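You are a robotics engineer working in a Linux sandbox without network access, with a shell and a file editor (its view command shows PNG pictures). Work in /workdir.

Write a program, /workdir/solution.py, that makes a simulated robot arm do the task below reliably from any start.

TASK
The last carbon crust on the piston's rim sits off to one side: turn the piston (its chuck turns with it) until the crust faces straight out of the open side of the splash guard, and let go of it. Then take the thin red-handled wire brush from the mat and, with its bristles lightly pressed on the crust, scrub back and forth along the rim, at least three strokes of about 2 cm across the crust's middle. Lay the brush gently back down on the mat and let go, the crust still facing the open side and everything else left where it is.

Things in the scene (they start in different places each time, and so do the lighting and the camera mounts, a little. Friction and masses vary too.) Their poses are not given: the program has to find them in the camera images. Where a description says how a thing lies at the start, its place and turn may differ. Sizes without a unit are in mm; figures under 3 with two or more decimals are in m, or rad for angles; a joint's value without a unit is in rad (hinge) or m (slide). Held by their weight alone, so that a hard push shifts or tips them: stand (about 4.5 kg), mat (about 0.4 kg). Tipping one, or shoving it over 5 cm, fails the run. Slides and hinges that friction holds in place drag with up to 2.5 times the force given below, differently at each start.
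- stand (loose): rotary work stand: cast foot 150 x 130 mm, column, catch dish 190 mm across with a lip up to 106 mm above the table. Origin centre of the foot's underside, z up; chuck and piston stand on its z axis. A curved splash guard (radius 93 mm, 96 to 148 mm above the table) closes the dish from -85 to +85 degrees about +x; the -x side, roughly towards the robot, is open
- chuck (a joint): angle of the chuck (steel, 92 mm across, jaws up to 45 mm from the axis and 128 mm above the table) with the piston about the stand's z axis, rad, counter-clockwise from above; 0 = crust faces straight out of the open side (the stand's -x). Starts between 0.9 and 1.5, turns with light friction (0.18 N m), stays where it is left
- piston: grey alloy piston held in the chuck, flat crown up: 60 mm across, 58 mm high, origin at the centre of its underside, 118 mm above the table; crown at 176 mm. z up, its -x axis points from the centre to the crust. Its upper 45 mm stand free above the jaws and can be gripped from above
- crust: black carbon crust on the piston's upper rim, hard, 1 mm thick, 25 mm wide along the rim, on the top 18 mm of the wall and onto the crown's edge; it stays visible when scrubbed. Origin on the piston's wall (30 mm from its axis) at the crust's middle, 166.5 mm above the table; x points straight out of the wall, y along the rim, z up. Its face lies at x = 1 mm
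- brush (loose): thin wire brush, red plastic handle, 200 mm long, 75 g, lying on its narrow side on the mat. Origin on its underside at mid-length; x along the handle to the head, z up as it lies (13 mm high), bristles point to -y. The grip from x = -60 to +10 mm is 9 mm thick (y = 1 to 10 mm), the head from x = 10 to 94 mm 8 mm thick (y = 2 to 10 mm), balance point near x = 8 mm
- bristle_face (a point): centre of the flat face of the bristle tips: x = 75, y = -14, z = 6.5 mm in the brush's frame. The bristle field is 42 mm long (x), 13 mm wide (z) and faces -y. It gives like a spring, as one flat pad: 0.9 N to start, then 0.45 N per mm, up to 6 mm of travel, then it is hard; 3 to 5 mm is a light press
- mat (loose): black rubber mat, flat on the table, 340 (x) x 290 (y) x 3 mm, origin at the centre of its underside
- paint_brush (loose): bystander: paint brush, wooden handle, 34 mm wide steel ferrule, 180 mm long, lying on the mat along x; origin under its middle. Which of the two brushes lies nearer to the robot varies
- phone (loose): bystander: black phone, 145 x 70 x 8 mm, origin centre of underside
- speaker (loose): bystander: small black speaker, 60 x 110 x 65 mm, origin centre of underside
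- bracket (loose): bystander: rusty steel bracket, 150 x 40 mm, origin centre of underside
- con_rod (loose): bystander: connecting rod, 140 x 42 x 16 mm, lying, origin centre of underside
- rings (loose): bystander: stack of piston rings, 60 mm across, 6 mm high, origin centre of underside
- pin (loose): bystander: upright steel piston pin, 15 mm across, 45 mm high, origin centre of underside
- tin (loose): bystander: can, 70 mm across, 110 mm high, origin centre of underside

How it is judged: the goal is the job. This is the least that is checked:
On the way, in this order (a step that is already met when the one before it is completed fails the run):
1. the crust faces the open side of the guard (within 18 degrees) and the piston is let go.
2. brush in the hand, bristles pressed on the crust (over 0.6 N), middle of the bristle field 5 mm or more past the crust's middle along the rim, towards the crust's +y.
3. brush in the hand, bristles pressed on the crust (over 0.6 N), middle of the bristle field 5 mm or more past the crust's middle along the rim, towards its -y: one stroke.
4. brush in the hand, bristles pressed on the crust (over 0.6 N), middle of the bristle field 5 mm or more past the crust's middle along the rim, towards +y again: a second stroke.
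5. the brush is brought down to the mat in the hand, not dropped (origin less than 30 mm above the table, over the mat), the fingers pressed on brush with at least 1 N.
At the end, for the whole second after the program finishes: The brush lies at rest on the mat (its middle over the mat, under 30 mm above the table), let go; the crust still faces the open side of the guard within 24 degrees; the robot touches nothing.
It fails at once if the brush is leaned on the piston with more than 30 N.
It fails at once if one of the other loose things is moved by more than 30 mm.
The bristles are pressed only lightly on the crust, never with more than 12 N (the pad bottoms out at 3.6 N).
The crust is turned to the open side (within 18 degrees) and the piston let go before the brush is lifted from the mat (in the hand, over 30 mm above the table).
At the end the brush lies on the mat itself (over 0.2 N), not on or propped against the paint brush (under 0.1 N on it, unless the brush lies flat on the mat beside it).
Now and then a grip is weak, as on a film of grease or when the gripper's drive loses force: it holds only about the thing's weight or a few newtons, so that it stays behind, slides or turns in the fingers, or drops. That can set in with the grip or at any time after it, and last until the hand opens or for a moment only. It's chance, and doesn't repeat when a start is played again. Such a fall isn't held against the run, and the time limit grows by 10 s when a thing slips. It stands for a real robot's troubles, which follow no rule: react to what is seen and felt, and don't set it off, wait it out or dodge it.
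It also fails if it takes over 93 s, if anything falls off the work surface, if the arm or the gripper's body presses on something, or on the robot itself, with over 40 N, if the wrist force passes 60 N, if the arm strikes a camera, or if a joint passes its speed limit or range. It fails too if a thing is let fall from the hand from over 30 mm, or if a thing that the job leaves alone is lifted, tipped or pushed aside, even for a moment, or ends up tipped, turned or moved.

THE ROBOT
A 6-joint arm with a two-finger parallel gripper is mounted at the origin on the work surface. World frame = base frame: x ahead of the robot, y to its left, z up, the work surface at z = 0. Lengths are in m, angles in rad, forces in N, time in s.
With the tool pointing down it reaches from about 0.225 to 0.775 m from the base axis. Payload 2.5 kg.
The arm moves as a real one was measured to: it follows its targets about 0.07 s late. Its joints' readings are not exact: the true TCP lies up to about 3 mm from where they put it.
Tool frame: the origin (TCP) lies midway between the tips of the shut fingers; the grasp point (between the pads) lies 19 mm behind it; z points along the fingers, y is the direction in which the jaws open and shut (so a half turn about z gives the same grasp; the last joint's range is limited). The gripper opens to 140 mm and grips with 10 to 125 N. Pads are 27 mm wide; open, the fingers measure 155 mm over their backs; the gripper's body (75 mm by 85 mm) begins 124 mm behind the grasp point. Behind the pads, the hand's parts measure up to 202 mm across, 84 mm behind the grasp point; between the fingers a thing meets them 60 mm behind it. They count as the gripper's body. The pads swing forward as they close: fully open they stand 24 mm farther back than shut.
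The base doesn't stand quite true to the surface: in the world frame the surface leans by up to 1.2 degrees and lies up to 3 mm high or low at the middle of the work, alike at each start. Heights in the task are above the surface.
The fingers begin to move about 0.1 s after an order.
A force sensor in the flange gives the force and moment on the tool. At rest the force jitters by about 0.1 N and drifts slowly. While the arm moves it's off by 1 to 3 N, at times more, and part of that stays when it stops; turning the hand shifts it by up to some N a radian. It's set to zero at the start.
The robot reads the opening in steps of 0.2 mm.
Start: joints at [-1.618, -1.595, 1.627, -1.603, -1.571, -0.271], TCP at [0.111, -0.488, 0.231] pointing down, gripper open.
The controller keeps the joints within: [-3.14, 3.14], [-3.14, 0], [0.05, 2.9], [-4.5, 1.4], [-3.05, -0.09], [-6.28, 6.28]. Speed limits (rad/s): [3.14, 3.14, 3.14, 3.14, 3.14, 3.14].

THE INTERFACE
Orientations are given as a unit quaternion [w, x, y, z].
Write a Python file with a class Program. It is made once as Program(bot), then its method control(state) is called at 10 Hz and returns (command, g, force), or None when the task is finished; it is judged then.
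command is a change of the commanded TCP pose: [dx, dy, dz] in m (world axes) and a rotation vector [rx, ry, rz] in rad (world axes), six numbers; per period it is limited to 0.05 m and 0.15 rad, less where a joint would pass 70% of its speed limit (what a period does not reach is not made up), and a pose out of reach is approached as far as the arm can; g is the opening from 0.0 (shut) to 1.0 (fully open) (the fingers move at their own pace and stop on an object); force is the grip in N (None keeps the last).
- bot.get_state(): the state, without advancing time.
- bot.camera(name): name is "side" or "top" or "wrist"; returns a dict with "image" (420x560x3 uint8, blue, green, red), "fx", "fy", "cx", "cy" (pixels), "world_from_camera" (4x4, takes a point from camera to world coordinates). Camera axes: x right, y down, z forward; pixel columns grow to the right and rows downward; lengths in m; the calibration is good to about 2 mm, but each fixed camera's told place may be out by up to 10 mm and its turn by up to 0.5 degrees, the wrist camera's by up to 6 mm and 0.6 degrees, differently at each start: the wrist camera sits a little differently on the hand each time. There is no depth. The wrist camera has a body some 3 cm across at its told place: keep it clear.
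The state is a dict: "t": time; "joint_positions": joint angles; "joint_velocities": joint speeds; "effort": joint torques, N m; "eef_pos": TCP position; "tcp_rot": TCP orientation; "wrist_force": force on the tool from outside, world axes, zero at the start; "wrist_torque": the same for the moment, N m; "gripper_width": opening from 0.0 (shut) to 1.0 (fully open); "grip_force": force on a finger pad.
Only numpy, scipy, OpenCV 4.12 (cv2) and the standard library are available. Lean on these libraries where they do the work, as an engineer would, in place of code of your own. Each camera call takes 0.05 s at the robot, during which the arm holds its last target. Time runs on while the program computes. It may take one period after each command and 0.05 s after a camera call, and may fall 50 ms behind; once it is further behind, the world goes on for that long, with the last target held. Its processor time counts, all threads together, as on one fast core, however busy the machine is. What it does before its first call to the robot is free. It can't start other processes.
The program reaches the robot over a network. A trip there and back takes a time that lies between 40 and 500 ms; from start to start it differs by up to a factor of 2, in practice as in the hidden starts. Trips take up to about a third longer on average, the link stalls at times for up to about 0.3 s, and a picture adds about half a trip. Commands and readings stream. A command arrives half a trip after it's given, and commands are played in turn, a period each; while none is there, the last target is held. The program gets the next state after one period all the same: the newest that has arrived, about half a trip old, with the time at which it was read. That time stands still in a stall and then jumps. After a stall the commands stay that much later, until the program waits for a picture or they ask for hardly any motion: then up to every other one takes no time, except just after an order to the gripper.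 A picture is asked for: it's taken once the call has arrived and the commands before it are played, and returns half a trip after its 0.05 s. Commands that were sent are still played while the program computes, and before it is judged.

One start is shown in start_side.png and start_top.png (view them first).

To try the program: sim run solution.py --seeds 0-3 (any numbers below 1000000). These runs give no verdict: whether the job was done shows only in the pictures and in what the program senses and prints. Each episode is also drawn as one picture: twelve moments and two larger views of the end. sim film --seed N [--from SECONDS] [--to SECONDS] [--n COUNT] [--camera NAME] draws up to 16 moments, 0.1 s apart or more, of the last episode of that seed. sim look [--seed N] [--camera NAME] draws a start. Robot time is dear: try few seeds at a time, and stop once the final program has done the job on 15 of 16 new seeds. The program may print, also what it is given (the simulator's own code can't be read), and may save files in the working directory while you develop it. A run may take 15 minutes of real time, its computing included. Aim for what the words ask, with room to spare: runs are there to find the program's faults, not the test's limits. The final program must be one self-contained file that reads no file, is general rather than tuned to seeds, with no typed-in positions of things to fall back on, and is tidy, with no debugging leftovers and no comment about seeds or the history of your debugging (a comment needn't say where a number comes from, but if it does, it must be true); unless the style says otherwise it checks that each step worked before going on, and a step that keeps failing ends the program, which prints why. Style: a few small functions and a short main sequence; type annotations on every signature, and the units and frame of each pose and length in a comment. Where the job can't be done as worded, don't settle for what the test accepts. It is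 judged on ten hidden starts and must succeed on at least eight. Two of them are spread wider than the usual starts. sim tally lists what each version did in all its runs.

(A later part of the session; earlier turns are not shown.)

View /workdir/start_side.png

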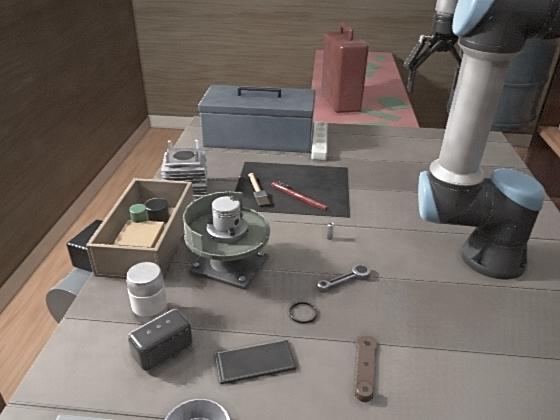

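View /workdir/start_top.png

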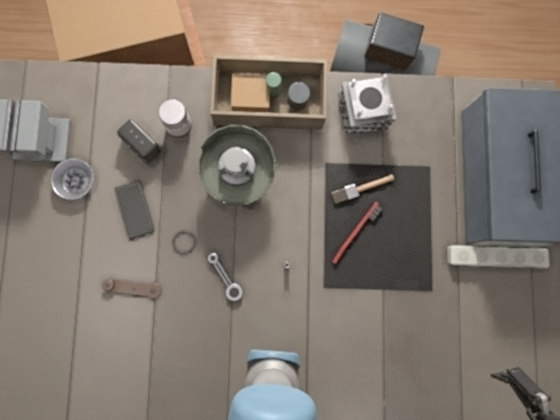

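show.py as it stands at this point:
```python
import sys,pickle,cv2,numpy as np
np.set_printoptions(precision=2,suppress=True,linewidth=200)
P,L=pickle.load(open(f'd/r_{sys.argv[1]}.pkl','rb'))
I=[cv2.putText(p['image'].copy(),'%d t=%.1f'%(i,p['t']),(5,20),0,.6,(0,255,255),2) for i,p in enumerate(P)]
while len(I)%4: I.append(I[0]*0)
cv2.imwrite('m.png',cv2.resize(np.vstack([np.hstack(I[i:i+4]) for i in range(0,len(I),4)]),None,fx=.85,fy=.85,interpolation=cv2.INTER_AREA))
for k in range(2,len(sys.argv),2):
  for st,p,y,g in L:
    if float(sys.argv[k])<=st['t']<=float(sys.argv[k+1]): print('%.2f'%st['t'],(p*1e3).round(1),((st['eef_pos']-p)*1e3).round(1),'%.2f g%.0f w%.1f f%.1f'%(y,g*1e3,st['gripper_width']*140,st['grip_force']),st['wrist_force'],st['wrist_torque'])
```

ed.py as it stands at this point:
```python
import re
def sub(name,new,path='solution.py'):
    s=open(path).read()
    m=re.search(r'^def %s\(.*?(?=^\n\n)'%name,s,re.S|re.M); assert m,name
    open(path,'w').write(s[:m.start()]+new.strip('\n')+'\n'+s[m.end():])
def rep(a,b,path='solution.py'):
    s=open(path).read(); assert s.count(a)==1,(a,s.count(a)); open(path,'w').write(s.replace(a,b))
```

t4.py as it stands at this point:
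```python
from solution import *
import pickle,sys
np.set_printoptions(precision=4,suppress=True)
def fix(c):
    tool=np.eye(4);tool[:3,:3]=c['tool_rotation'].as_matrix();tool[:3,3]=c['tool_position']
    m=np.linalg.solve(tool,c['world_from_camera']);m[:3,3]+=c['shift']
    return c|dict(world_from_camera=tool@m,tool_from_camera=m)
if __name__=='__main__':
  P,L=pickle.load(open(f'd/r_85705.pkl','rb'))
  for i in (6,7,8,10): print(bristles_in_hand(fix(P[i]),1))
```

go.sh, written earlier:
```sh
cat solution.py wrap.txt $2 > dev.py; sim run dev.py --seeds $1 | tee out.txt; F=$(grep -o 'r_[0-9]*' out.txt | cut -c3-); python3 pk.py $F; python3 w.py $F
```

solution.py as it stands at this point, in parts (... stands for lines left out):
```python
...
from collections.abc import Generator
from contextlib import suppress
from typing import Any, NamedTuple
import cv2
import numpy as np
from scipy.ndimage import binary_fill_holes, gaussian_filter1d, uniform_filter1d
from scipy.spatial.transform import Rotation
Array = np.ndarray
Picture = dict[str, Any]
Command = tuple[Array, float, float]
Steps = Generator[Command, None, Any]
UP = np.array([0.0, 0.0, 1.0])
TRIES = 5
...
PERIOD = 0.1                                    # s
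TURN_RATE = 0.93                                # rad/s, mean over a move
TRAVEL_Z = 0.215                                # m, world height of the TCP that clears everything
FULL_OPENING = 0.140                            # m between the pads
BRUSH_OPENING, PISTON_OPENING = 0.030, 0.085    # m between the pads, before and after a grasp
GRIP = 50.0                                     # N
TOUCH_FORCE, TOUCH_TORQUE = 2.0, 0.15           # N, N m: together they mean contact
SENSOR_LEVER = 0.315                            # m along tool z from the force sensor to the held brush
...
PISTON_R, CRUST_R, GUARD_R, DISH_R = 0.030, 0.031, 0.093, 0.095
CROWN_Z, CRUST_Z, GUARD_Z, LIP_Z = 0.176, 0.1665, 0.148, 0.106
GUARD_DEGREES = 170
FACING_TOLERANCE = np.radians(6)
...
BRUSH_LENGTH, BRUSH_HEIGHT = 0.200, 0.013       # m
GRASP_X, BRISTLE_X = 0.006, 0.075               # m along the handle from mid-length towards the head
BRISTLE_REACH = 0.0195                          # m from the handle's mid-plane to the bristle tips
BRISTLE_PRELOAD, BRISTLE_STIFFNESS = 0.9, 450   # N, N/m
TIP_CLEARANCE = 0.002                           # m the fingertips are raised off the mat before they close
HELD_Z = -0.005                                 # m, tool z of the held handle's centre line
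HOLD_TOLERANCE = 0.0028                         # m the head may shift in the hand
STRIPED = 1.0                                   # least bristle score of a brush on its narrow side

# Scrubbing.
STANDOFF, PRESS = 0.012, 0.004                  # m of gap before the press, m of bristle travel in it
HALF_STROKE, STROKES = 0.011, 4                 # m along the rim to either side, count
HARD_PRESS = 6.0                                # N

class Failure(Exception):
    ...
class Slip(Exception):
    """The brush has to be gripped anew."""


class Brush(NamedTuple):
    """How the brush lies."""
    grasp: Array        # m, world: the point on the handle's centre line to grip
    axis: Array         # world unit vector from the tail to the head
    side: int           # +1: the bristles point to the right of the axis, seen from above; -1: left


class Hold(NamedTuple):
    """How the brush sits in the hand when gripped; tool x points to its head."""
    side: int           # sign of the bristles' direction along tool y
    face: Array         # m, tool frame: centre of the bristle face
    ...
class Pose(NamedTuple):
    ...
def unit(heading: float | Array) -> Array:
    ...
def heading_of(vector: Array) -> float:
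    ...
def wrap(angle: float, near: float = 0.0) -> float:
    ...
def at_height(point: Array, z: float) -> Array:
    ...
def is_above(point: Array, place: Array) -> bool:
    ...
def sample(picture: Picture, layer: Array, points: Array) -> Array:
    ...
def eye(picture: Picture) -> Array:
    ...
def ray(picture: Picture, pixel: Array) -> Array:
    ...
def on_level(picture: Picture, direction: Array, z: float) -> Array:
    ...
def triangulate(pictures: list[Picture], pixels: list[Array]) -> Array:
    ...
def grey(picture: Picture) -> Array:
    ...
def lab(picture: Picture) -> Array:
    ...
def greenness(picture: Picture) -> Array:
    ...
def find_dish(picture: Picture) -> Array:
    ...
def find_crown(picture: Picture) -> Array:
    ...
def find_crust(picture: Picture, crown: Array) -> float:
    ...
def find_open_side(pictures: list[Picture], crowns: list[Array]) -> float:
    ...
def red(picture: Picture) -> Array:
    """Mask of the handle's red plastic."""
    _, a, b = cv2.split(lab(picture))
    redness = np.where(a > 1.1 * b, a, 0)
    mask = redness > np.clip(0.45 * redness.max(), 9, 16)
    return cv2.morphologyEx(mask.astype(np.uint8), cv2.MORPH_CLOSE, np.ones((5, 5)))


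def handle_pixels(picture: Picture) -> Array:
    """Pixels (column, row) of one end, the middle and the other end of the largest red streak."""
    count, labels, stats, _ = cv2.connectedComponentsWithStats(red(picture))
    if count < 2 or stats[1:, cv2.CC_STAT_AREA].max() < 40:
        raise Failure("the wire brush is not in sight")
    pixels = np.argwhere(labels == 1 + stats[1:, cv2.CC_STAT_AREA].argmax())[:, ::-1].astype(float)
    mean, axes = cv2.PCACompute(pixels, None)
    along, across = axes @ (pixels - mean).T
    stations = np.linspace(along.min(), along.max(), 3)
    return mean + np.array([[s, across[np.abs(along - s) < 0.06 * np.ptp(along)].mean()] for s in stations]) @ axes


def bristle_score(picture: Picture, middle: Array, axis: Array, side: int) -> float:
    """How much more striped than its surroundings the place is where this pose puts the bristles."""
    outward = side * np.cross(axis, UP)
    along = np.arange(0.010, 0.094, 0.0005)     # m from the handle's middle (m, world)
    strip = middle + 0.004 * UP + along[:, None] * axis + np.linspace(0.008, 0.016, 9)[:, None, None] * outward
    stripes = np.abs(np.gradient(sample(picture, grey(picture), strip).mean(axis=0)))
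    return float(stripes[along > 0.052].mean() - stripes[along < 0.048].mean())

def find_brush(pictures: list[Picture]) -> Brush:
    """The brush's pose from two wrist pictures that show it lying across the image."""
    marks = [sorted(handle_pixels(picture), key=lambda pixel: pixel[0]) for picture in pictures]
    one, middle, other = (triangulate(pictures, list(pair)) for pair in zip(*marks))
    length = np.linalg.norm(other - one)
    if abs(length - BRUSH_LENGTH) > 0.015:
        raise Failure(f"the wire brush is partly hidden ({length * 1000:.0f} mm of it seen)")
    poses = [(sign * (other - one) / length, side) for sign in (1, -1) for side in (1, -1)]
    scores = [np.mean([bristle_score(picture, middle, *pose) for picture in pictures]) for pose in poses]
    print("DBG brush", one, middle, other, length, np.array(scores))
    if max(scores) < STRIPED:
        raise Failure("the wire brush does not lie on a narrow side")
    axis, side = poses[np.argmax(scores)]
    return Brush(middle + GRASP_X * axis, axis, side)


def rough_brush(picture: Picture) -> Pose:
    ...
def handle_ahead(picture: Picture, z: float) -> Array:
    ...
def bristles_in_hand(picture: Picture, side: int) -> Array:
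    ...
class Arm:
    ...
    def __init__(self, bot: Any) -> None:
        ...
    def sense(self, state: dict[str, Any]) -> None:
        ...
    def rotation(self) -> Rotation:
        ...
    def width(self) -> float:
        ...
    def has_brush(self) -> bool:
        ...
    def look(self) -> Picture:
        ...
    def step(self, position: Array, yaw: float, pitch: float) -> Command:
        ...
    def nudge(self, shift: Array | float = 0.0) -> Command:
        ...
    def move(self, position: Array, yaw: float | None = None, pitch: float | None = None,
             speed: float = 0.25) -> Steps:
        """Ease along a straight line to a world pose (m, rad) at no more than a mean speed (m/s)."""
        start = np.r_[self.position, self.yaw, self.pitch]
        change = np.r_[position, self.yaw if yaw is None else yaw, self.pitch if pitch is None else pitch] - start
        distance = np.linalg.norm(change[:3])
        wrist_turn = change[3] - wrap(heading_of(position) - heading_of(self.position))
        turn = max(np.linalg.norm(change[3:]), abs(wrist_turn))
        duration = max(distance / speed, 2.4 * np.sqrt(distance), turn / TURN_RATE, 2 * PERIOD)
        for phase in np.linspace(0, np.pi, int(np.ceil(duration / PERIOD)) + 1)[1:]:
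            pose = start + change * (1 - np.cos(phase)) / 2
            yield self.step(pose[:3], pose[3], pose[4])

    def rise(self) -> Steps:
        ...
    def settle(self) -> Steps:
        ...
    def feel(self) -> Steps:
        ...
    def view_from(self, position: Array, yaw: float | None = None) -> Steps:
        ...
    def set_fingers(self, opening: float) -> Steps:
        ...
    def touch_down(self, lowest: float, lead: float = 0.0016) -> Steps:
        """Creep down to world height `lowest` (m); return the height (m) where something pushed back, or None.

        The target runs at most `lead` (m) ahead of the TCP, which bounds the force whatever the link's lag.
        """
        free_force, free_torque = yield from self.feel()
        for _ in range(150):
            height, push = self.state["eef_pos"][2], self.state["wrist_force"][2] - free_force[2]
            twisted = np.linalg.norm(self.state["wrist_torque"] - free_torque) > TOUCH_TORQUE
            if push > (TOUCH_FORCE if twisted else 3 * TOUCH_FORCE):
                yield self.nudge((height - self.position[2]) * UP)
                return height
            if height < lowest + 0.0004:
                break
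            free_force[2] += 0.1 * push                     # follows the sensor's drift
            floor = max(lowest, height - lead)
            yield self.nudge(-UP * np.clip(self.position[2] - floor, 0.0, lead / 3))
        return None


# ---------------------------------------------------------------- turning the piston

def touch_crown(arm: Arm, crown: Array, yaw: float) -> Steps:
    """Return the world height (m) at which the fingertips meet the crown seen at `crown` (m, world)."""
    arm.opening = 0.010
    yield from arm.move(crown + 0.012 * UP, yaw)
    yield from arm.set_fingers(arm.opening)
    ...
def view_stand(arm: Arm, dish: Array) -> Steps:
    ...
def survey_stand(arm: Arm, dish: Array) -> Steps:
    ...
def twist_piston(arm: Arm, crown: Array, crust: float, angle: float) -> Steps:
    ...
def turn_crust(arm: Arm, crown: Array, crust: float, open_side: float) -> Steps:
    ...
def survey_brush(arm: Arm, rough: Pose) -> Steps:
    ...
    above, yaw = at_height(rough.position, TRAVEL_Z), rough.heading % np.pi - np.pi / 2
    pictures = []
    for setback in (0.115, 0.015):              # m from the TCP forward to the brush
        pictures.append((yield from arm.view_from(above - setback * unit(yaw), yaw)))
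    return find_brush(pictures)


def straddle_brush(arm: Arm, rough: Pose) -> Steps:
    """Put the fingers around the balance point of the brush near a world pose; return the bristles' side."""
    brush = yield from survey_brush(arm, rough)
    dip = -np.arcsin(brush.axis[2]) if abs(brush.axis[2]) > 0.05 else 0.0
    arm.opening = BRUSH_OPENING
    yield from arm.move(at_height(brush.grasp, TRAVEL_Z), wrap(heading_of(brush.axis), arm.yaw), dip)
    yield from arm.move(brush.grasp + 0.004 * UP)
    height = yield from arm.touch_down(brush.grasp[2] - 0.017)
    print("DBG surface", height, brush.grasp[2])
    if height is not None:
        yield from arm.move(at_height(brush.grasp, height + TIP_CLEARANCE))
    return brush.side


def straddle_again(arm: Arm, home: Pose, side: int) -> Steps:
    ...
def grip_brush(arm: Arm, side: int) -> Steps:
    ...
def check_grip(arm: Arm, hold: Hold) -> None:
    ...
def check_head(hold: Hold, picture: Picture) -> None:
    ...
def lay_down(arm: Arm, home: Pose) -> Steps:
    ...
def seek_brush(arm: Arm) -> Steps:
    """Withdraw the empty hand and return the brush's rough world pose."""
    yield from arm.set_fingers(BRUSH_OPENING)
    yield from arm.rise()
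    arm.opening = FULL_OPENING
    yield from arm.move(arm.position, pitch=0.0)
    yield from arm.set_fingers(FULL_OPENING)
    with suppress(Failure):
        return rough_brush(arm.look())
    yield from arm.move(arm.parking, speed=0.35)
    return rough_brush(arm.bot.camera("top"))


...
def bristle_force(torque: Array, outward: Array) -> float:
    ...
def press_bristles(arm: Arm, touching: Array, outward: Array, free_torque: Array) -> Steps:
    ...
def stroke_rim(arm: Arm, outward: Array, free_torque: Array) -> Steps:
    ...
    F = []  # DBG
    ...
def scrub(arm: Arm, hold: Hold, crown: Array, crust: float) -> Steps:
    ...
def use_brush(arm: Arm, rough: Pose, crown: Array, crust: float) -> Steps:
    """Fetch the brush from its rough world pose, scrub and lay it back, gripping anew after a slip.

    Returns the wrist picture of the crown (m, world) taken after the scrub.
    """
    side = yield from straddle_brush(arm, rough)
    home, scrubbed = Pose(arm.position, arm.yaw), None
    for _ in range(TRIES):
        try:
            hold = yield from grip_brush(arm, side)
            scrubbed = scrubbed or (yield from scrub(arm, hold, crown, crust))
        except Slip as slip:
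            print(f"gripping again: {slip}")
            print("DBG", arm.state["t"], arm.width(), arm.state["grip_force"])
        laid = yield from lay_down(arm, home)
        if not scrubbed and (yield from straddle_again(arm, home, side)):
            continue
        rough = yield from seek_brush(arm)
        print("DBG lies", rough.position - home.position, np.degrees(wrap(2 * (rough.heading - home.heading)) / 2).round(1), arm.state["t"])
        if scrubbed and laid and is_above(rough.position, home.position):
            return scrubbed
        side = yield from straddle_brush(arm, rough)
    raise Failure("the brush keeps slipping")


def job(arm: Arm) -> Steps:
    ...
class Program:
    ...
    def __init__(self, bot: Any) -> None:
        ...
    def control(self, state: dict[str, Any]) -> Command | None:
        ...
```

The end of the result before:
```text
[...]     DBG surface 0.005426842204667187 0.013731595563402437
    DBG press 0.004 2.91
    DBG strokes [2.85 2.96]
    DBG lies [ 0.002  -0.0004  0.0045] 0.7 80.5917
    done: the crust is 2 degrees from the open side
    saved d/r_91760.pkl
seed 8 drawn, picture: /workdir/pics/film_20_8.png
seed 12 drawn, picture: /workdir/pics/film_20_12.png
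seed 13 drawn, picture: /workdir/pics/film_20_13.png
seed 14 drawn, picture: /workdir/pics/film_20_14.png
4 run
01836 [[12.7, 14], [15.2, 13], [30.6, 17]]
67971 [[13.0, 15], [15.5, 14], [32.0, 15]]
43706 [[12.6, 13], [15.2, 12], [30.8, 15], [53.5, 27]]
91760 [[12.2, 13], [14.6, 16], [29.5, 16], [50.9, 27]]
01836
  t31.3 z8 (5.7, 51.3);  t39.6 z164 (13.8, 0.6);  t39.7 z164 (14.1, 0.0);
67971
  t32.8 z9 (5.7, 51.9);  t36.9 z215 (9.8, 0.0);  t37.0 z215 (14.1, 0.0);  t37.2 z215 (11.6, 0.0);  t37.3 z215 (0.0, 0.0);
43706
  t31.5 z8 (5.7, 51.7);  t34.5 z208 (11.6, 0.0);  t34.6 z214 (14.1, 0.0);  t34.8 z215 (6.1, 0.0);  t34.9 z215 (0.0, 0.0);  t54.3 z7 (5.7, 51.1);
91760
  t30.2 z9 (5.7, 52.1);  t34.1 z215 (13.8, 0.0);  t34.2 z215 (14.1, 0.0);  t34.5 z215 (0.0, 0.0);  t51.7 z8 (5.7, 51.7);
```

```bash
cd /workdir; python3 show.py 67971 49.5 50.5; cp m.png m2.png; python3 show.py 01836 49.5 50.5; python3 - <<'E'
import cv2,numpy as np,pickle
a,b=cv2.imread('m.png'),cv2.imread('m2.png'); cv2.imwrite('m.png',np.vstack([a[714:],b[714:]]))
for f in ('01836','67971'):
    P,L=pickle.load(open(f'd/r_{f}.pkl','rb'))
    print(np.abs([l[0]['joint_velocities'] for l in L if l[0]['t']>40]).max(0), L[-1][0]['joint_positions'])
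E
```

View /workdir/m.png

```text
49.61 [ 266.7 -185.5  215. ] [ 2.4  5.3 -0.1] -0.10 g140 w140.1 f0.0 [ 0.43 -1.03  0.49] [ 0.07 -0.   -0.03]
49.71 [ 266.7 -185.5  215. ] [ 2.3  5.3 -0.1] -0.10 g140 w140.1 f0.0 [ 0.27 -1.13  0.47] [ 0.07 -0.01 -0.03]
49.81 [ 266.7 -185.5  215. ] [ 2.4  5.3 -0.1] -0.10 g140 w140.1 f0.0 [ 0.34 -1.04  0.51] [ 0.07  0.   -0.03]
49.91 [ 266.7 -185.5  215. ] [ 2.3  5.3 -0.1] -0.10 g140 w140.1 f0.0 [ 0.31 -1.03  0.37] [ 0.06  0.   -0.03]
49.97 [ 266.7 -185.5  215. ] [ 2.4  5.3 -0.1] -0.10 g140 w140.1 f0.0 [ 0.21 -1.03  0.52] [ 0.07  0.   -0.03]
49.58 [491.7 -33.6 215. ] [ 8.3  9.9 -0.3] 0.61 g140 w140.1 f0.0 [ 8.77  3.98 -0.07] [ 0.   -0.01 -0.07]
49.67 [491.7 -33.6 215. ] [ 8.4  9.9 -0.3] 0.61 g140 w140.1 f0.0 [ 8.79  4.   -0.06] [ 0.   -0.01 -0.07]
49.77 [491.7 -33.6 215. ] [ 8.4  9.9 -0.3] 0.61 g140 w140.1 f0.0 [ 8.86  4.05 -0.16] [ 0.01 -0.01 -0.07]
49.87 [491.7 -33.6 215. ] [ 8.4  9.9 -0.3] 0.61 g140 w140.1 f0.0 [ 8.71  4.11 -0.22] [ 0.02 -0.01 -0.07]
49.98 [491.7 -33.6 215. ] [ 8.4  9.9 -0.3] 0.61 g140 w140.1 f0.0 [ 8.57  4.09 -0.23] [ 0.01 -0.01 -0.07]
[1.28671995 0.56265201 0.4937289  0.31779324 0.00801126 1.58019663] [-0.318336 -1.590972  1.665936 -1.645776 -1.5708   -0.930492]
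[1.71369937 0.70862984 0.51436591 0.26402061 0.00648664 1.70501467] [-1.016604 -2.052024  2.003532 -1.522308 -1.570788 -0.912504]
```

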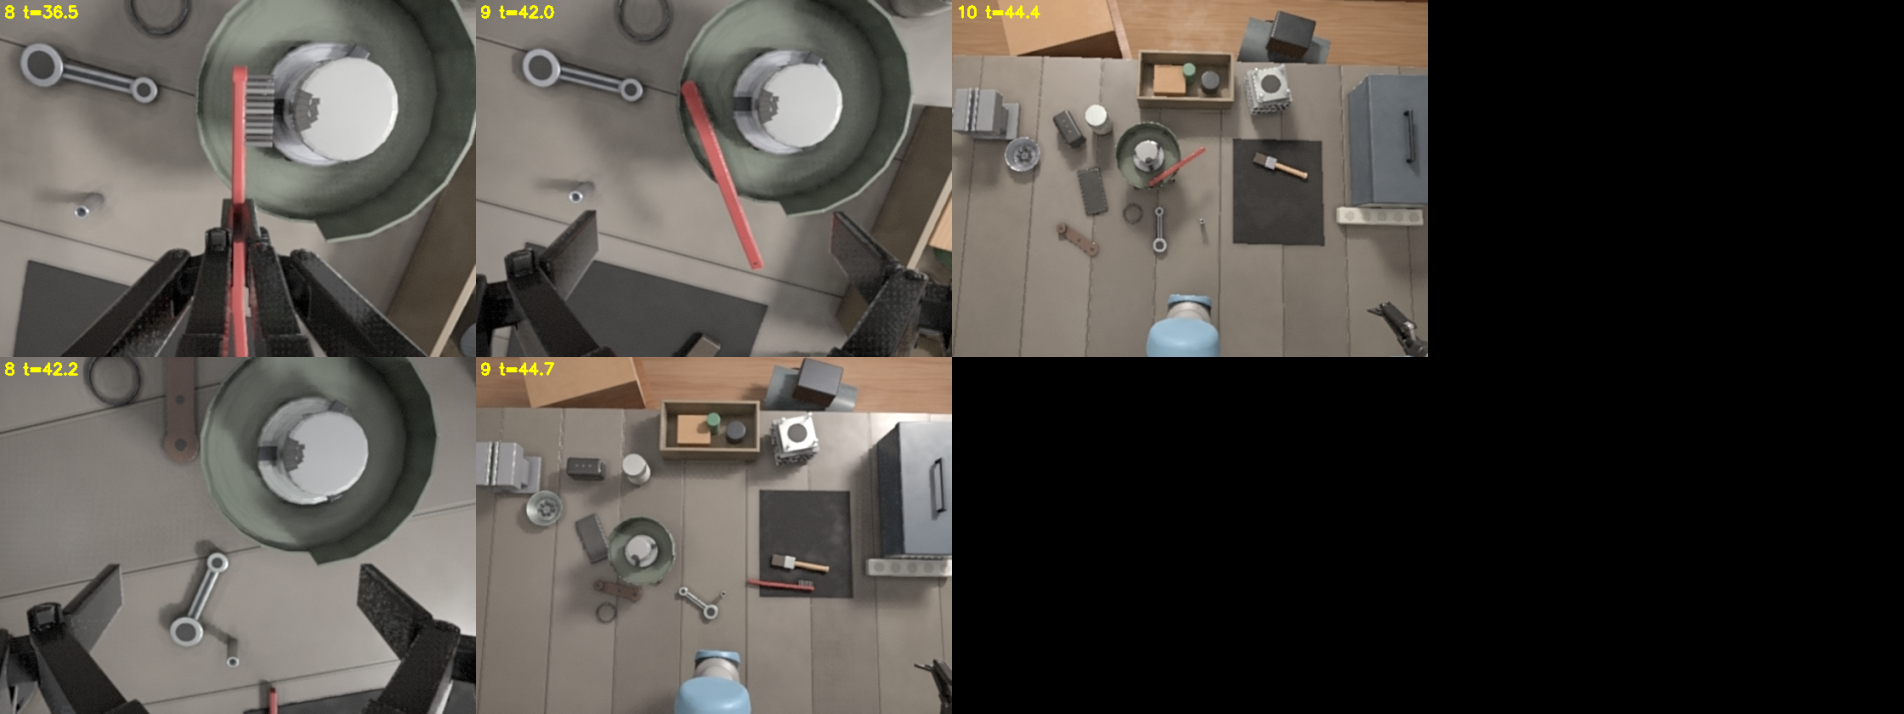

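```bash
cd /workdir; python3 - <<'E'
from ed import *
rep('arm.parking, speed=0.35','arm.parking')
rep('speed: float = 0.25','speed: float = 0.28'); rep('2.4 * np.sqrt(distance)','2.1 * np.sqrt(distance)')
rep('''    side: int           # +1: the bristles point to the right of the axis, seen from above; -1: left''',
'''    side: int           # bristles to the right (+1) or left (-1) of the axis, seen from above; 0: up or down''')
rep('''    if abs(length - BRUSH_LENGTH) > 0.015:
        raise Failure(f"the wire brush is partly hidden ({length * 1000:.0f} mm of it seen)")
''','''    if not 0.7 < length / BRUSH_LENGTH < 1.1:
        raise Failure("the wire brush is not in full sight")
''')
rep('''    if max(scores) < STRIPED:
        raise Failure("the wire brush does not lie on a narrow side")
    axis, side = poses[np.argmax(scores)]
    return Brush(middle + GRASP_X * axis, axis, side)
''','''    axis, side = poses[np.argmax(scores)]
    on_narrow_side = max(scores) > STRIPED and length > 0.9 * BRUSH_LENGTH
    return Brush(middle + GRASP_X * axis, axis, side if on_narrow_side else 0)
''')
rep('STRIPED = 1.0','STRIPED = 1.5')
rep('''def straddle_brush(arm: Arm, rough: Pose) -> Steps:
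    """Put the fingers around the balance point of the brush near a world pose; return the bristles' side."""
    brush = yield from survey_brush(arm, rough)
''','''def check_clearance(brush: Brush, crown: Array) -> None:
    """Raise Failure if the dish around the crown (m, world) is in the hand's way down to the brush."""
    hand = brush.grasp + np.outer([-0.06, 0.0, 0.06], np.cross(brush.axis, UP))     # m, world: its linkage
    if brush.grasp[2] < LIP_Z / 2 and np.linalg.norm((hand - crown)[:, :2], axis=1).min() < DISH_R + 0.015:
        raise Failure("the brush lies too close under the dish to be reached")


def straddle_brush(arm: Arm, rough: Pose, crown: Array) -> Steps:
    """Put the fingers around the balance point of the brush and return the bristles' side; all in m, world."""
    brush = yield from survey_brush(arm, rough)
    check_clearance(brush, crown)
''')
s=open('solution.py').read().replace('straddle_brush(arm, rough)','straddle_brush(arm, rough, crown)'); open('solution.py','w').write(s)
rep('''    raise Failure("the brush keeps slipping")''','''        if side == 0 and not scrubbed:
            yield from arm.rise()
            raise Failure("the brush fell with its bristles up or down and cannot be gripped for scrubbing")
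    raise Failure("the brush keeps slipping")''')
E
sed 's/r=(r\[0\],0.1,r\[2\])/r=(r[0],r[1],10.)/' drop.txt > weak.txt
(cat weak.txt; echo "DELAYS=[0.3]") > dd.txt; sh go.sh 15 dd.txt 2>&1 | grep -v hold
(cat weak.txt; echo "DELAYS=[4]") > dd.txt; sh go.sh 16 dd.txt 2>&1 | grep -v hold
(cat drop.txt; echo "DELAYS=[3.5]") > dd.txt; sh go.sh 12 dd.txt 2>&1 | grep -v hold
(cat drop.txt; echo "DELAYS=[11.0]") > dd.txt; sh go.sh 11 dd.txt 2>&1 | grep -v hold
```

```text
seed 15: ran (53.87 s, 0.07 s of it while the program computed)
  peaks (forces smoothed over 0.04 s; joint_speed as a share of its limit): {'wrist_N': 22.99, 'joint_speed': 0.46}
  printed:
    DROP after 0.3
    DBG stand [0.6623 0.1488 0.1794] [0.0024 0.0057 0.    ] [-128.5  161.    70.5] 12.4333
    DBG turned -0.5 17.9333
    DBG brush [ 0.5135 -0.1565  0.0217] [ 0.4758 -0.2492  0.0184] [ 0.4399 -0.3437  0.0175] 0.20124342464860334 [ 0.0158 -0.0046  5.6265  0.0383]
    DBG surface 0.005539045202389993 0.018521962351024053
    DBG press 0.004 2.78
    DBG strokes [2.72 2.88]
    DBG lies [-0.002  -0.0017  0.0055] 1.0 52.175
    done: the crust is 2 degrees from the open side
    saved d/r_22496.pkl
seed 15 drawn, picture: /workdir/pics/film_21_15.png
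1 run
22496 [[12.2, 9], [14.4, 11], [29.2, 23], [49.8, 7]]
22496
  t29.9 z8 (9.8, 0.0);  t30.0 z8 (5.7, 51.4);
seed 16: ran (57.62 s, 0.07 s of it while the program computed)
  peaks (forces smoothed over 0.04 s; joint_speed as a share of its limit): {'wrist_N': 20.02, 'joint_speed': 0.46}
  printed:
    DROP after 4
    DBG stand [0.6105 0.107  0.1787] [0.0051 0.0002 0.    ] [-115.  174.   71.] 12.6917
    DBG turned -1.0 18.4083
    DBG brush [ 0.4806 -0.2113  0.0182] [ 0.5145 -0.3067  0.0181] [ 0.5505 -0.4008  0.0198] 0.20200720729466892 [ 0.0973 -0.0467  6.9709  0.0507]
    DBG surface 0.006102207450011367 0.01805241625058773
    DBG press 0.004 2.94
    DBG strokes [2.72 2.96]
    DBG lies [-0.0002 -0.0007  0.0049] 0.9 55.8
    done: the crust is 0 degrees from the open side
    saved d/r_45953.pkl
seed 16 drawn, picture: /workdir/pics/film_22_16.png
1 run
45953 [[12.5, 14], [14.9, 13], [30.8, 18], [53.1, 7]]
45953
  t31.6 z8 (5.7, 51.8);
seed 12: ran (50.49 s, 0.07 s of it while the program computed)
  peaks (forces smoothed over 0.04 s; joint_speed as a share of its limit): {'wrist_N': 17.72, 'joint_speed': 0.48}
  printed:
    DROP after 3.5
    DBG stand [0.4722 0.211  0.1771] [0.     0.0008 0.    ] [-131.5  167.    61.5] 13.0083
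    DBG turned -1.0 18.3
    DBG brush [ 0.6203 -0.366   0.0223] [ 0.522  -0.3885  0.02  ] [ 0.4227 -0.4085  0.0202] 0.202152852616772 [ 7.0759  0.0421 -0.0181  0.4213]
    DBG surface 0.006346437192411215 0.01992916050015037
    gripping again: the brush is not in the hand
    DBG 38.8667 0.0 0.0
    DBG lies [-0.0146  0.2194  0.0047] 73.3 43.7083
    stopped: the wire brush is not in full sight
    saved d/r_67971.pkl
seed 12 drawn, picture: /workdir/pics/film_23_12.png
1 run
67971 [[12.7, 14], [15.0, 14], [30.8, 12]]
67971
  t31.5 z9 (5.7, 51.9);  t36.2 z215 (13.8, 0.0);  t36.3 z215 (14.1, 0.0);  t36.6 z215 (0.0, 0.0);
seed 11: ran (80.43 s, 0.07 s of it while the program computed)
  peaks (forces smoothed over 0.04 s; joint_speed as a share of its limit): {'wrist_N': 33.71, 'joint_speed': 0.64}
  printed:
    DROP after 11.0
    DBG stand [0.5695 0.0962 0.1783] [ 0.0039 -0.0029 -0.    ] [-144.  161.   55.] 12.2417
    DBG turned -2.0 17.2333
    DBG brush [ 0.5963 -0.159   0.0158] [ 0.5454 -0.2464  0.0134] [ 0.4963 -0.3347  0.0154] 0.20216134653721252 [0.0014 0.0041 7.3005 0.2686]
    DBG surface 0.006447424553730607 0.013393632032153248
    DBG press 0.004 2.89
    DBG strokes [2.82 2.93]
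    DBG lies [-0.0838  0.2669  0.0046] -1.9 44.6667
    DBG brush [0.5007 0.086  0.1449] [0.473  0.0322 0.0895] [ 0.433  -0.0468  0.0019] 0.20658255967929073 [-0.191  -0.0322  0.4185 -0.0272]
    DBG surface None 0.09368479757152594
    DBG lies [-0.0119 -0.0258  0.0046] 0.2 78.725
    done: the crust is 5 degrees from the open side
    saved d/r_94878.pkl
seed 11 drawn, picture: /workdir/pics/film_24_11.png
1 run
94878 [[12.0, 14], [14.1, 12], [26.9, 18], [53.9, 35], [75.3, 14]]
94878
  t27.5 z9 (5.7, 52.1);  t40.0 z205 (9.8, 0.0);  t40.2 z214 (14.1, 0.0);  t40.4 z215 (6.1, 0.0);  t40.5 z215 (0.0, 0.0);  t70.1 z98 (10.2, 29.8);  t70.2 z98 (8.6, 49.8);
```

```bash
cd /workdir; python3 show.py 67971; cp m.png m2.png; python3 show.py 94878 53.2 55 | cut -c1-130; python3 - <<'E'
import cv2,numpy as np,pickle
a,b=cv2.imread('m.png'),cv2.imread('m2.png'); cv2.imwrite('m.png',np.vstack([a[714:],b[714:]]))
E
```

View /workdir/m.png

View /workdir/pics/film_24_11.png

```text
53.20 [475.   36.1 102.1] [ 0.3 -0.2 66.7] 1.10 g30 w30.0 f0.0 [-0.42 -0.05  1.  ] [-1.18  0.59 -0.03]
53.30 [475.   36.1  97.7] [ 0.2 -0.2 48.7] 1.10 g30 w30.0 f0.0 [-0.38  0.33  0.6 ] [-1.2   0.6  -0.03]
53.41 [475.   36.1  97.7] [ 0.1 -0.1 26.2] 1.10 g30 w30.0 f0.0 [-0.09  0.18  0.55] [-1.22  0.59 -0.03]
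53.51 [475.   36.1  97.7] [-0.1  0.1 10.5] 1.10 g30 w30.0 f0.0 [-0.24 -0.16  0.57] [-1.23  0.61 -0.03]
53.58 [475.   36.1  97.7] [-0.2  0.2  4. ] 1.10 g30 w30.0 f0.0 [ 0.09  0.15 -0.44] [-1.26  0.67  0.  ]
53.58 [475.   36.1  97.7] [-0.2  0.2  4. ] 1.10 g30 w30.0 f0.0 [ 0.09  0.15 -0.44] [-1.26  0.67  0.  ]
53.58 [475.   36.1  97.7] [-0.2  0.2  4. ] 1.10 g30 w30.0 f0.0 [ 0.09  0.15 -0.44] [-1.26  0.67  0.  ]
53.90 [475.   36.1  97.7] [1.  0.2 1.5] 1.10 g30 w30.0 f13.2 [-11.93   0.01  28.68] [ 4.62 -0.1   2.5 ]
54.01 [475.   36.1  97.7] [0.9 0.2 1.5] 1.10 g30 w30.0 f13.2 [-11.99   0.13  28.54] [ 4.62 -0.09  2.49]
54.11 [475.   36.1  97.7] [0.9 0.2 1.5] 1.10 g30 w30.0 f13.2 [-12.03   0.06  28.41] [ 4.61 -0.1   2.5 ]
54.21 [475.   36.1  97.7] [1.  0.2 1.5] 1.10 g30 w30.0 f13.2 [-11.86   0.02  28.63] [ 4.61 -0.1   2.49]
54.31 [475.   36.1  97.7] [0.9 0.2 1.5] 1.10 g30 w30.0 f13.2 [-12.01   0.09  28.54] [ 4.6  -0.09  2.49]
54.41 [475.   36.1  97.7] [1.  0.2 1.5] 1.10 g30 w30.0 f13.2 [-12.01  -0.04  28.47] [ 4.6  -0.1   2.49]
54.51 [475.   36.1  97.7] [1.  0.2 1.5] 1.10 g30 w30.0 f13.2 [-11.94   0.04  28.69] [ 4.61 -0.1   2.49]
54.60 [475.   36.1  97.7] [1.  0.2 1.5] 1.10 g30 w30.0 f13.2 [-11.99   0.08  28.55] [ 4.62 -0.09  2.49]
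54.70 [475.   36.1  97.6] [1.  0.2 1.6] 1.10 g30 w30.0 f13.2 [-11.96  -0.03  28.53] [ 4.61 -0.09  2.49]
54.80 [475.   36.1  97.6] [1.  0.2 1.6] 1.10 g30 w30.0 f13.2 [-11.68  -0.06  28.56] [ 4.61 -0.09  2.49]
54.91 [475.   36.1  97.6] [1.  0.2 1.6] 1.10 g30 w30.0 f13.2 [-12.02  -0.01  28.47] [ 4.61 -0.1   2.5 ]
55.00 [475.   36.1  97.5] [1.  0.2 1.6] 1.10 g30 w30.0 f13.6 [-12.18   0.01  29.29] [ 4.76 -0.11  2.56]
```

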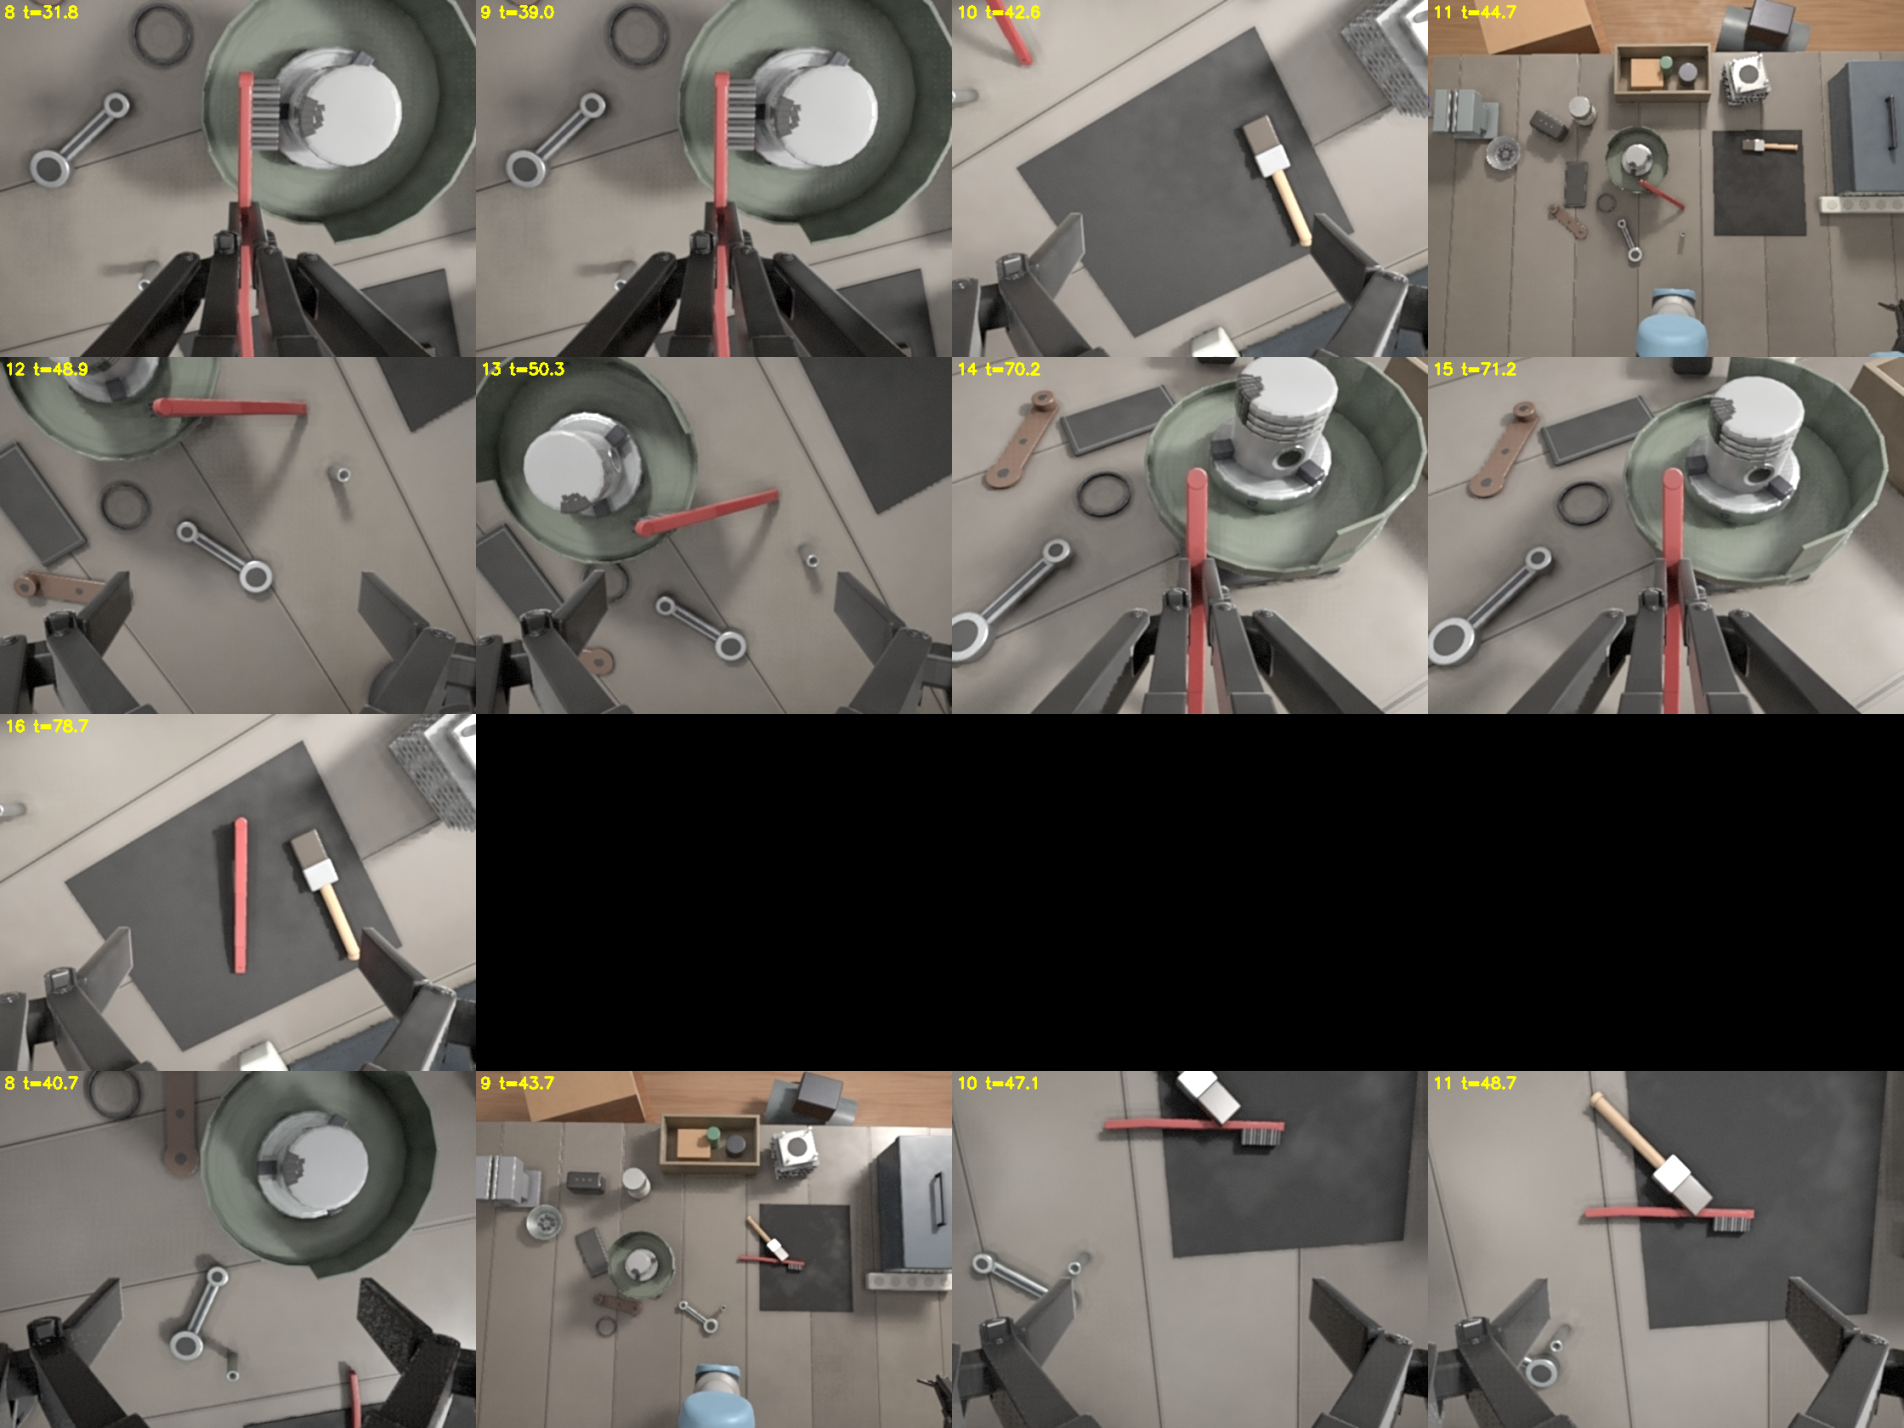

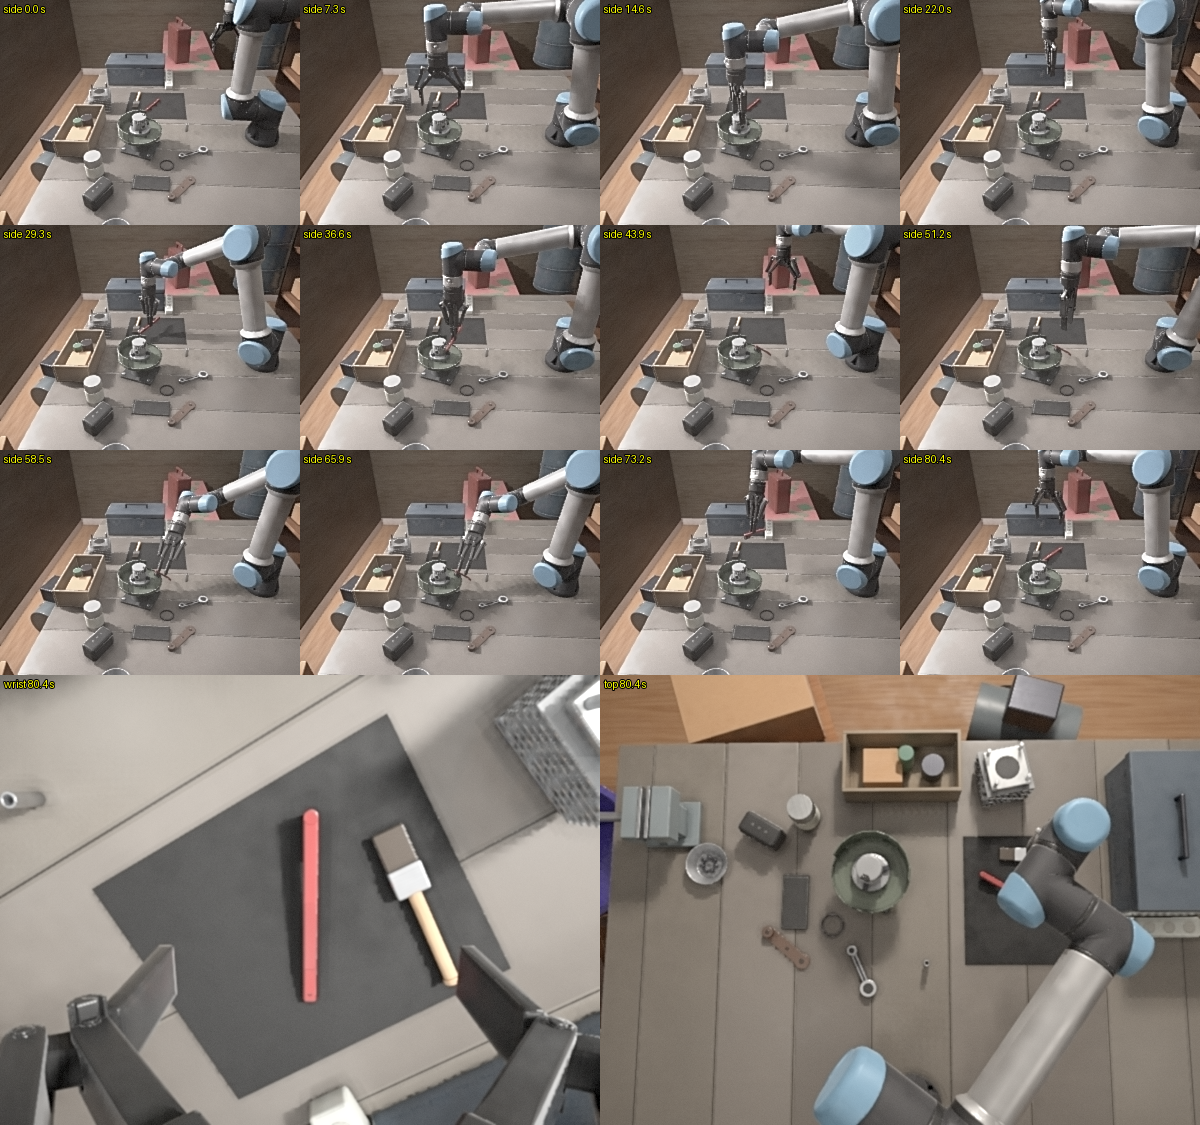

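```bash
cd /workdir; python3 - <<'E'
from ed import *
rep('''    mask = redness > np.clip(0.45 * redness.max(), 9, 16)
    return cv2.morphologyEx(mask.astype(np.uint8), cv2.MORPH_CLOSE, np.ones((5, 5)))
''','''    return redness > np.clip(0.45 * redness.max(), 9, 16)
''')
sub('handle_pixels','''
def handle_pixels(picture: Picture) -> Array:
    """Pixels (column, row) of one end, the middle and the other end of the largest red streak."""
    mask = red(picture)
    _, labels = cv2.connectedComponents(cv2.dilate(mask.astype(np.uint8), np.ones((11, 11))))   # bridges gaps
    areas = np.bincount(labels[mask], minlength=1)
    if areas.max() < 40:
        raise Failure("the wire brush is not in sight")
    pixels = np.argwhere(mask & (labels == areas.argmax()))[:, ::-1].astype(float)
    mean, axes = cv2.PCACompute(pixels, None)
    along, across = axes @ (pixels - mean).T
    marks = [(station, across[np.argsort(np.abs(along - station))[:len(along) // 12]].mean())
             for station in np.linspace(along.min(), along.max(), 3)]
    return mean + marks @ axes
''')
s=open('solution.py').read()
i=s.index('        free_force, free_torque = yield from self.feel()'); j=s.index('# ---------------------------------------------------------------- turning')
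s=s[:i]+'''        free_force, free_torque = yield from self.feel()
        passed, when = self.state["eef_pos"][2], self.state["t"]    # m, s: the last clear progress
        while (height := self.state["eef_pos"][2]) > lowest + 0.0004:
            if height < passed - 0.0004:
                passed, when = height, self.state["t"]
            push = self.state["wrist_force"][2] - free_force[2]
            twisted = np.linalg.norm(self.state["wrist_torque"] - free_torque) > TOUCH_TORQUE
            if push > (TOUCH_FORCE if twisted else 3 * TOUCH_FORCE) or self.state["t"] > when + 1.3:
                yield self.nudge((height - self.position[2]) * UP)
                return height
            free_force[2] += 0.1 * push                     # follows the sensor's drift
            yield self.nudge(-UP * np.clip(self.position[2] - max(lowest, height - lead), 0.0, lead / 3))
        return None


'''+s[j:]
open('solution.py','w').write(s)
E
cat > t7.py <<'E'
from t4 import *
import glob
for f in sorted(glob.glob('d/r_*.pkl')):
    P,L=pickle.load(open(f,'rb')); print(f,rough_brush(P[0])[0],[(bristles_in_hand(fix(P[i]),1)[:2]*1e3).round(1) for i in (6,7,8)],end=' '); find_brush([fix(P[4]),fix(P[5])])
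P,L=pickle.load(open('d/r_67971.pkl','rb')); print(find_brush([fix(P[10]),fix(P[11])]))
E
python3 t7.py
cat > weak.txt <<'E'

_P2=Program
class Program(_P2):
    k=0
    def control(s,st):
        if s.arm.has_brush(): s.k+=1
        if s.k in (6,7,110,111): st=dict(st,grip_force=5.)
        return super().control(st)
E
sh go.sh 17 weak.txt
```

```text
d/r_01836.pkl [ 0.4191 -0.3399  0.013 ] [array([71.6, 20.2]), array([71.7, 19.7]), array([71.2, 19.6])] DBG brush [ 0.4857 -0.2547  0.0175] [ 0.422  -0.3331  0.016 ] [ 0.3598 -0.4131  0.0162] 0.20234816665864863 [-0.0006  0.0376  6.894   0.0484]
d/r_22496.pkl [ 0.4749 -0.2481  0.013 ] [array([71.8, 20.5]), array([71.9, 20.1]), array([71.4, 20.2])] DBG brush [ 0.5135 -0.1565  0.0217] [ 0.4759 -0.2493  0.0186] [ 0.4398 -0.3437  0.0173] 0.20131030974277447 [ 0.012  -0.0075  5.632   0.0418]
d/r_23405.pkl [ 0.4633 -0.2114  0.013 ] [array([71.2, 19.3]), array([70.9, 19.2]), array([70. , 19.3])] DBG brush [ 0.3683 -0.1798  0.0131] [ 0.465  -0.2118  0.0149] [ 0.5601 -0.2454  0.0168] 0.2026597206725802 [7.3932 0.026  0.1035 0.1108]
d/r_42025.pkl [ 0.4429 -0.292   0.013 ] [array([68.9, 19.9]), array([68.7, 19.7]), array([67.8, 19.7])] DBG brush [ 0.3621 -0.238   0.0095] [ 0.4461 -0.2959  0.0125] [ 0.528  -0.355   0.0138] 0.20302637602521084 [ 8.7312 -0.0334  0.0345  0.0082]
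seed 17: ran (65.08 s, 0.07 s of it while the program computed)
  peaks (forces smoothed over 0.04 s; joint_speed as a share of its limit): {'wrist_N': 13.98, 'joint_speed': 0.46}
  printed:
    DBG stand [0.5768 0.0415 0.1785] [-0.0021  0.0002  0.    ] [-126.75  175.     58.25] 12.65
    DBG turned -0.5 17.7333
    DBG brush [ 0.5767 -0.1589  0.0205] [ 0.6108 -0.2549  0.0196] [ 0.6467 -0.3497  0.0213] 0.20324265532583766 [-0.0431  0.0658  7.9856 -0.0286]
    DBG surface 0.007213970811909363 0.019588596669971415
    DBG hold 0.073 [ 0.2 -0.1  0. ]
    gripping again: the grip went weak
    DBG 32.0583 0.0056749999999999995 51.814379543066025
    DBG hold 0.0688 [0.1 0.1 0. ]
    DBG hold 0.0688 [-0.3  0.3  0. ]
    DBG press 0.004 3.17
    DBG press 0.002952129913157177 2.68
    DBG strokes [2.55 2.75]
    DBG hold 0.0688 [-0.4  0.1  0. ]
    DBG lies [ 0.0021 -0.0041  0.0038] 1.1 63.275
    done: the crust is 1 degrees from the open side
    saved d/r_23333.pkl
seed 17 drawn, picture: /workdir/pics/film_25_17.png
1 run
23333 [[12.5, 14], [14.6, 12], [30.2, 16], [37.5, 6], [60.9, 6], [61.1, 6]]
23333
  t30.8 z10 (5.7, 51.8);  t31.9 z22 (5.7, 5.0);  t32.1 z27 (5.7, 51.8);  t45.8 z164 (5.7, 5.0);  t46.0 z164 (5.7, 51.3);
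Traceback (most recent call last):
  File "/workdir/t7.py", line 4, in <module>
    P,L=pickle.load(open(f,'rb')); print(f,rough_brush(P[0])[0],[(bristles_in_hand(fix(P[i]),1)[:2]*1e3).round(1) for i in (6,7,8)],end=' '); find_brush([fix(P[4]),fix(P[5])])
                                                                  ~~~~~~~~~~~~~~~~^^^^^^^^^^^^^
  File "/workdir/solution.py", line 286, in bristles_in_hand
    raise Slip("the brush's head is out of sight") from None
solution.Slip: the brush's head is out of sight
```

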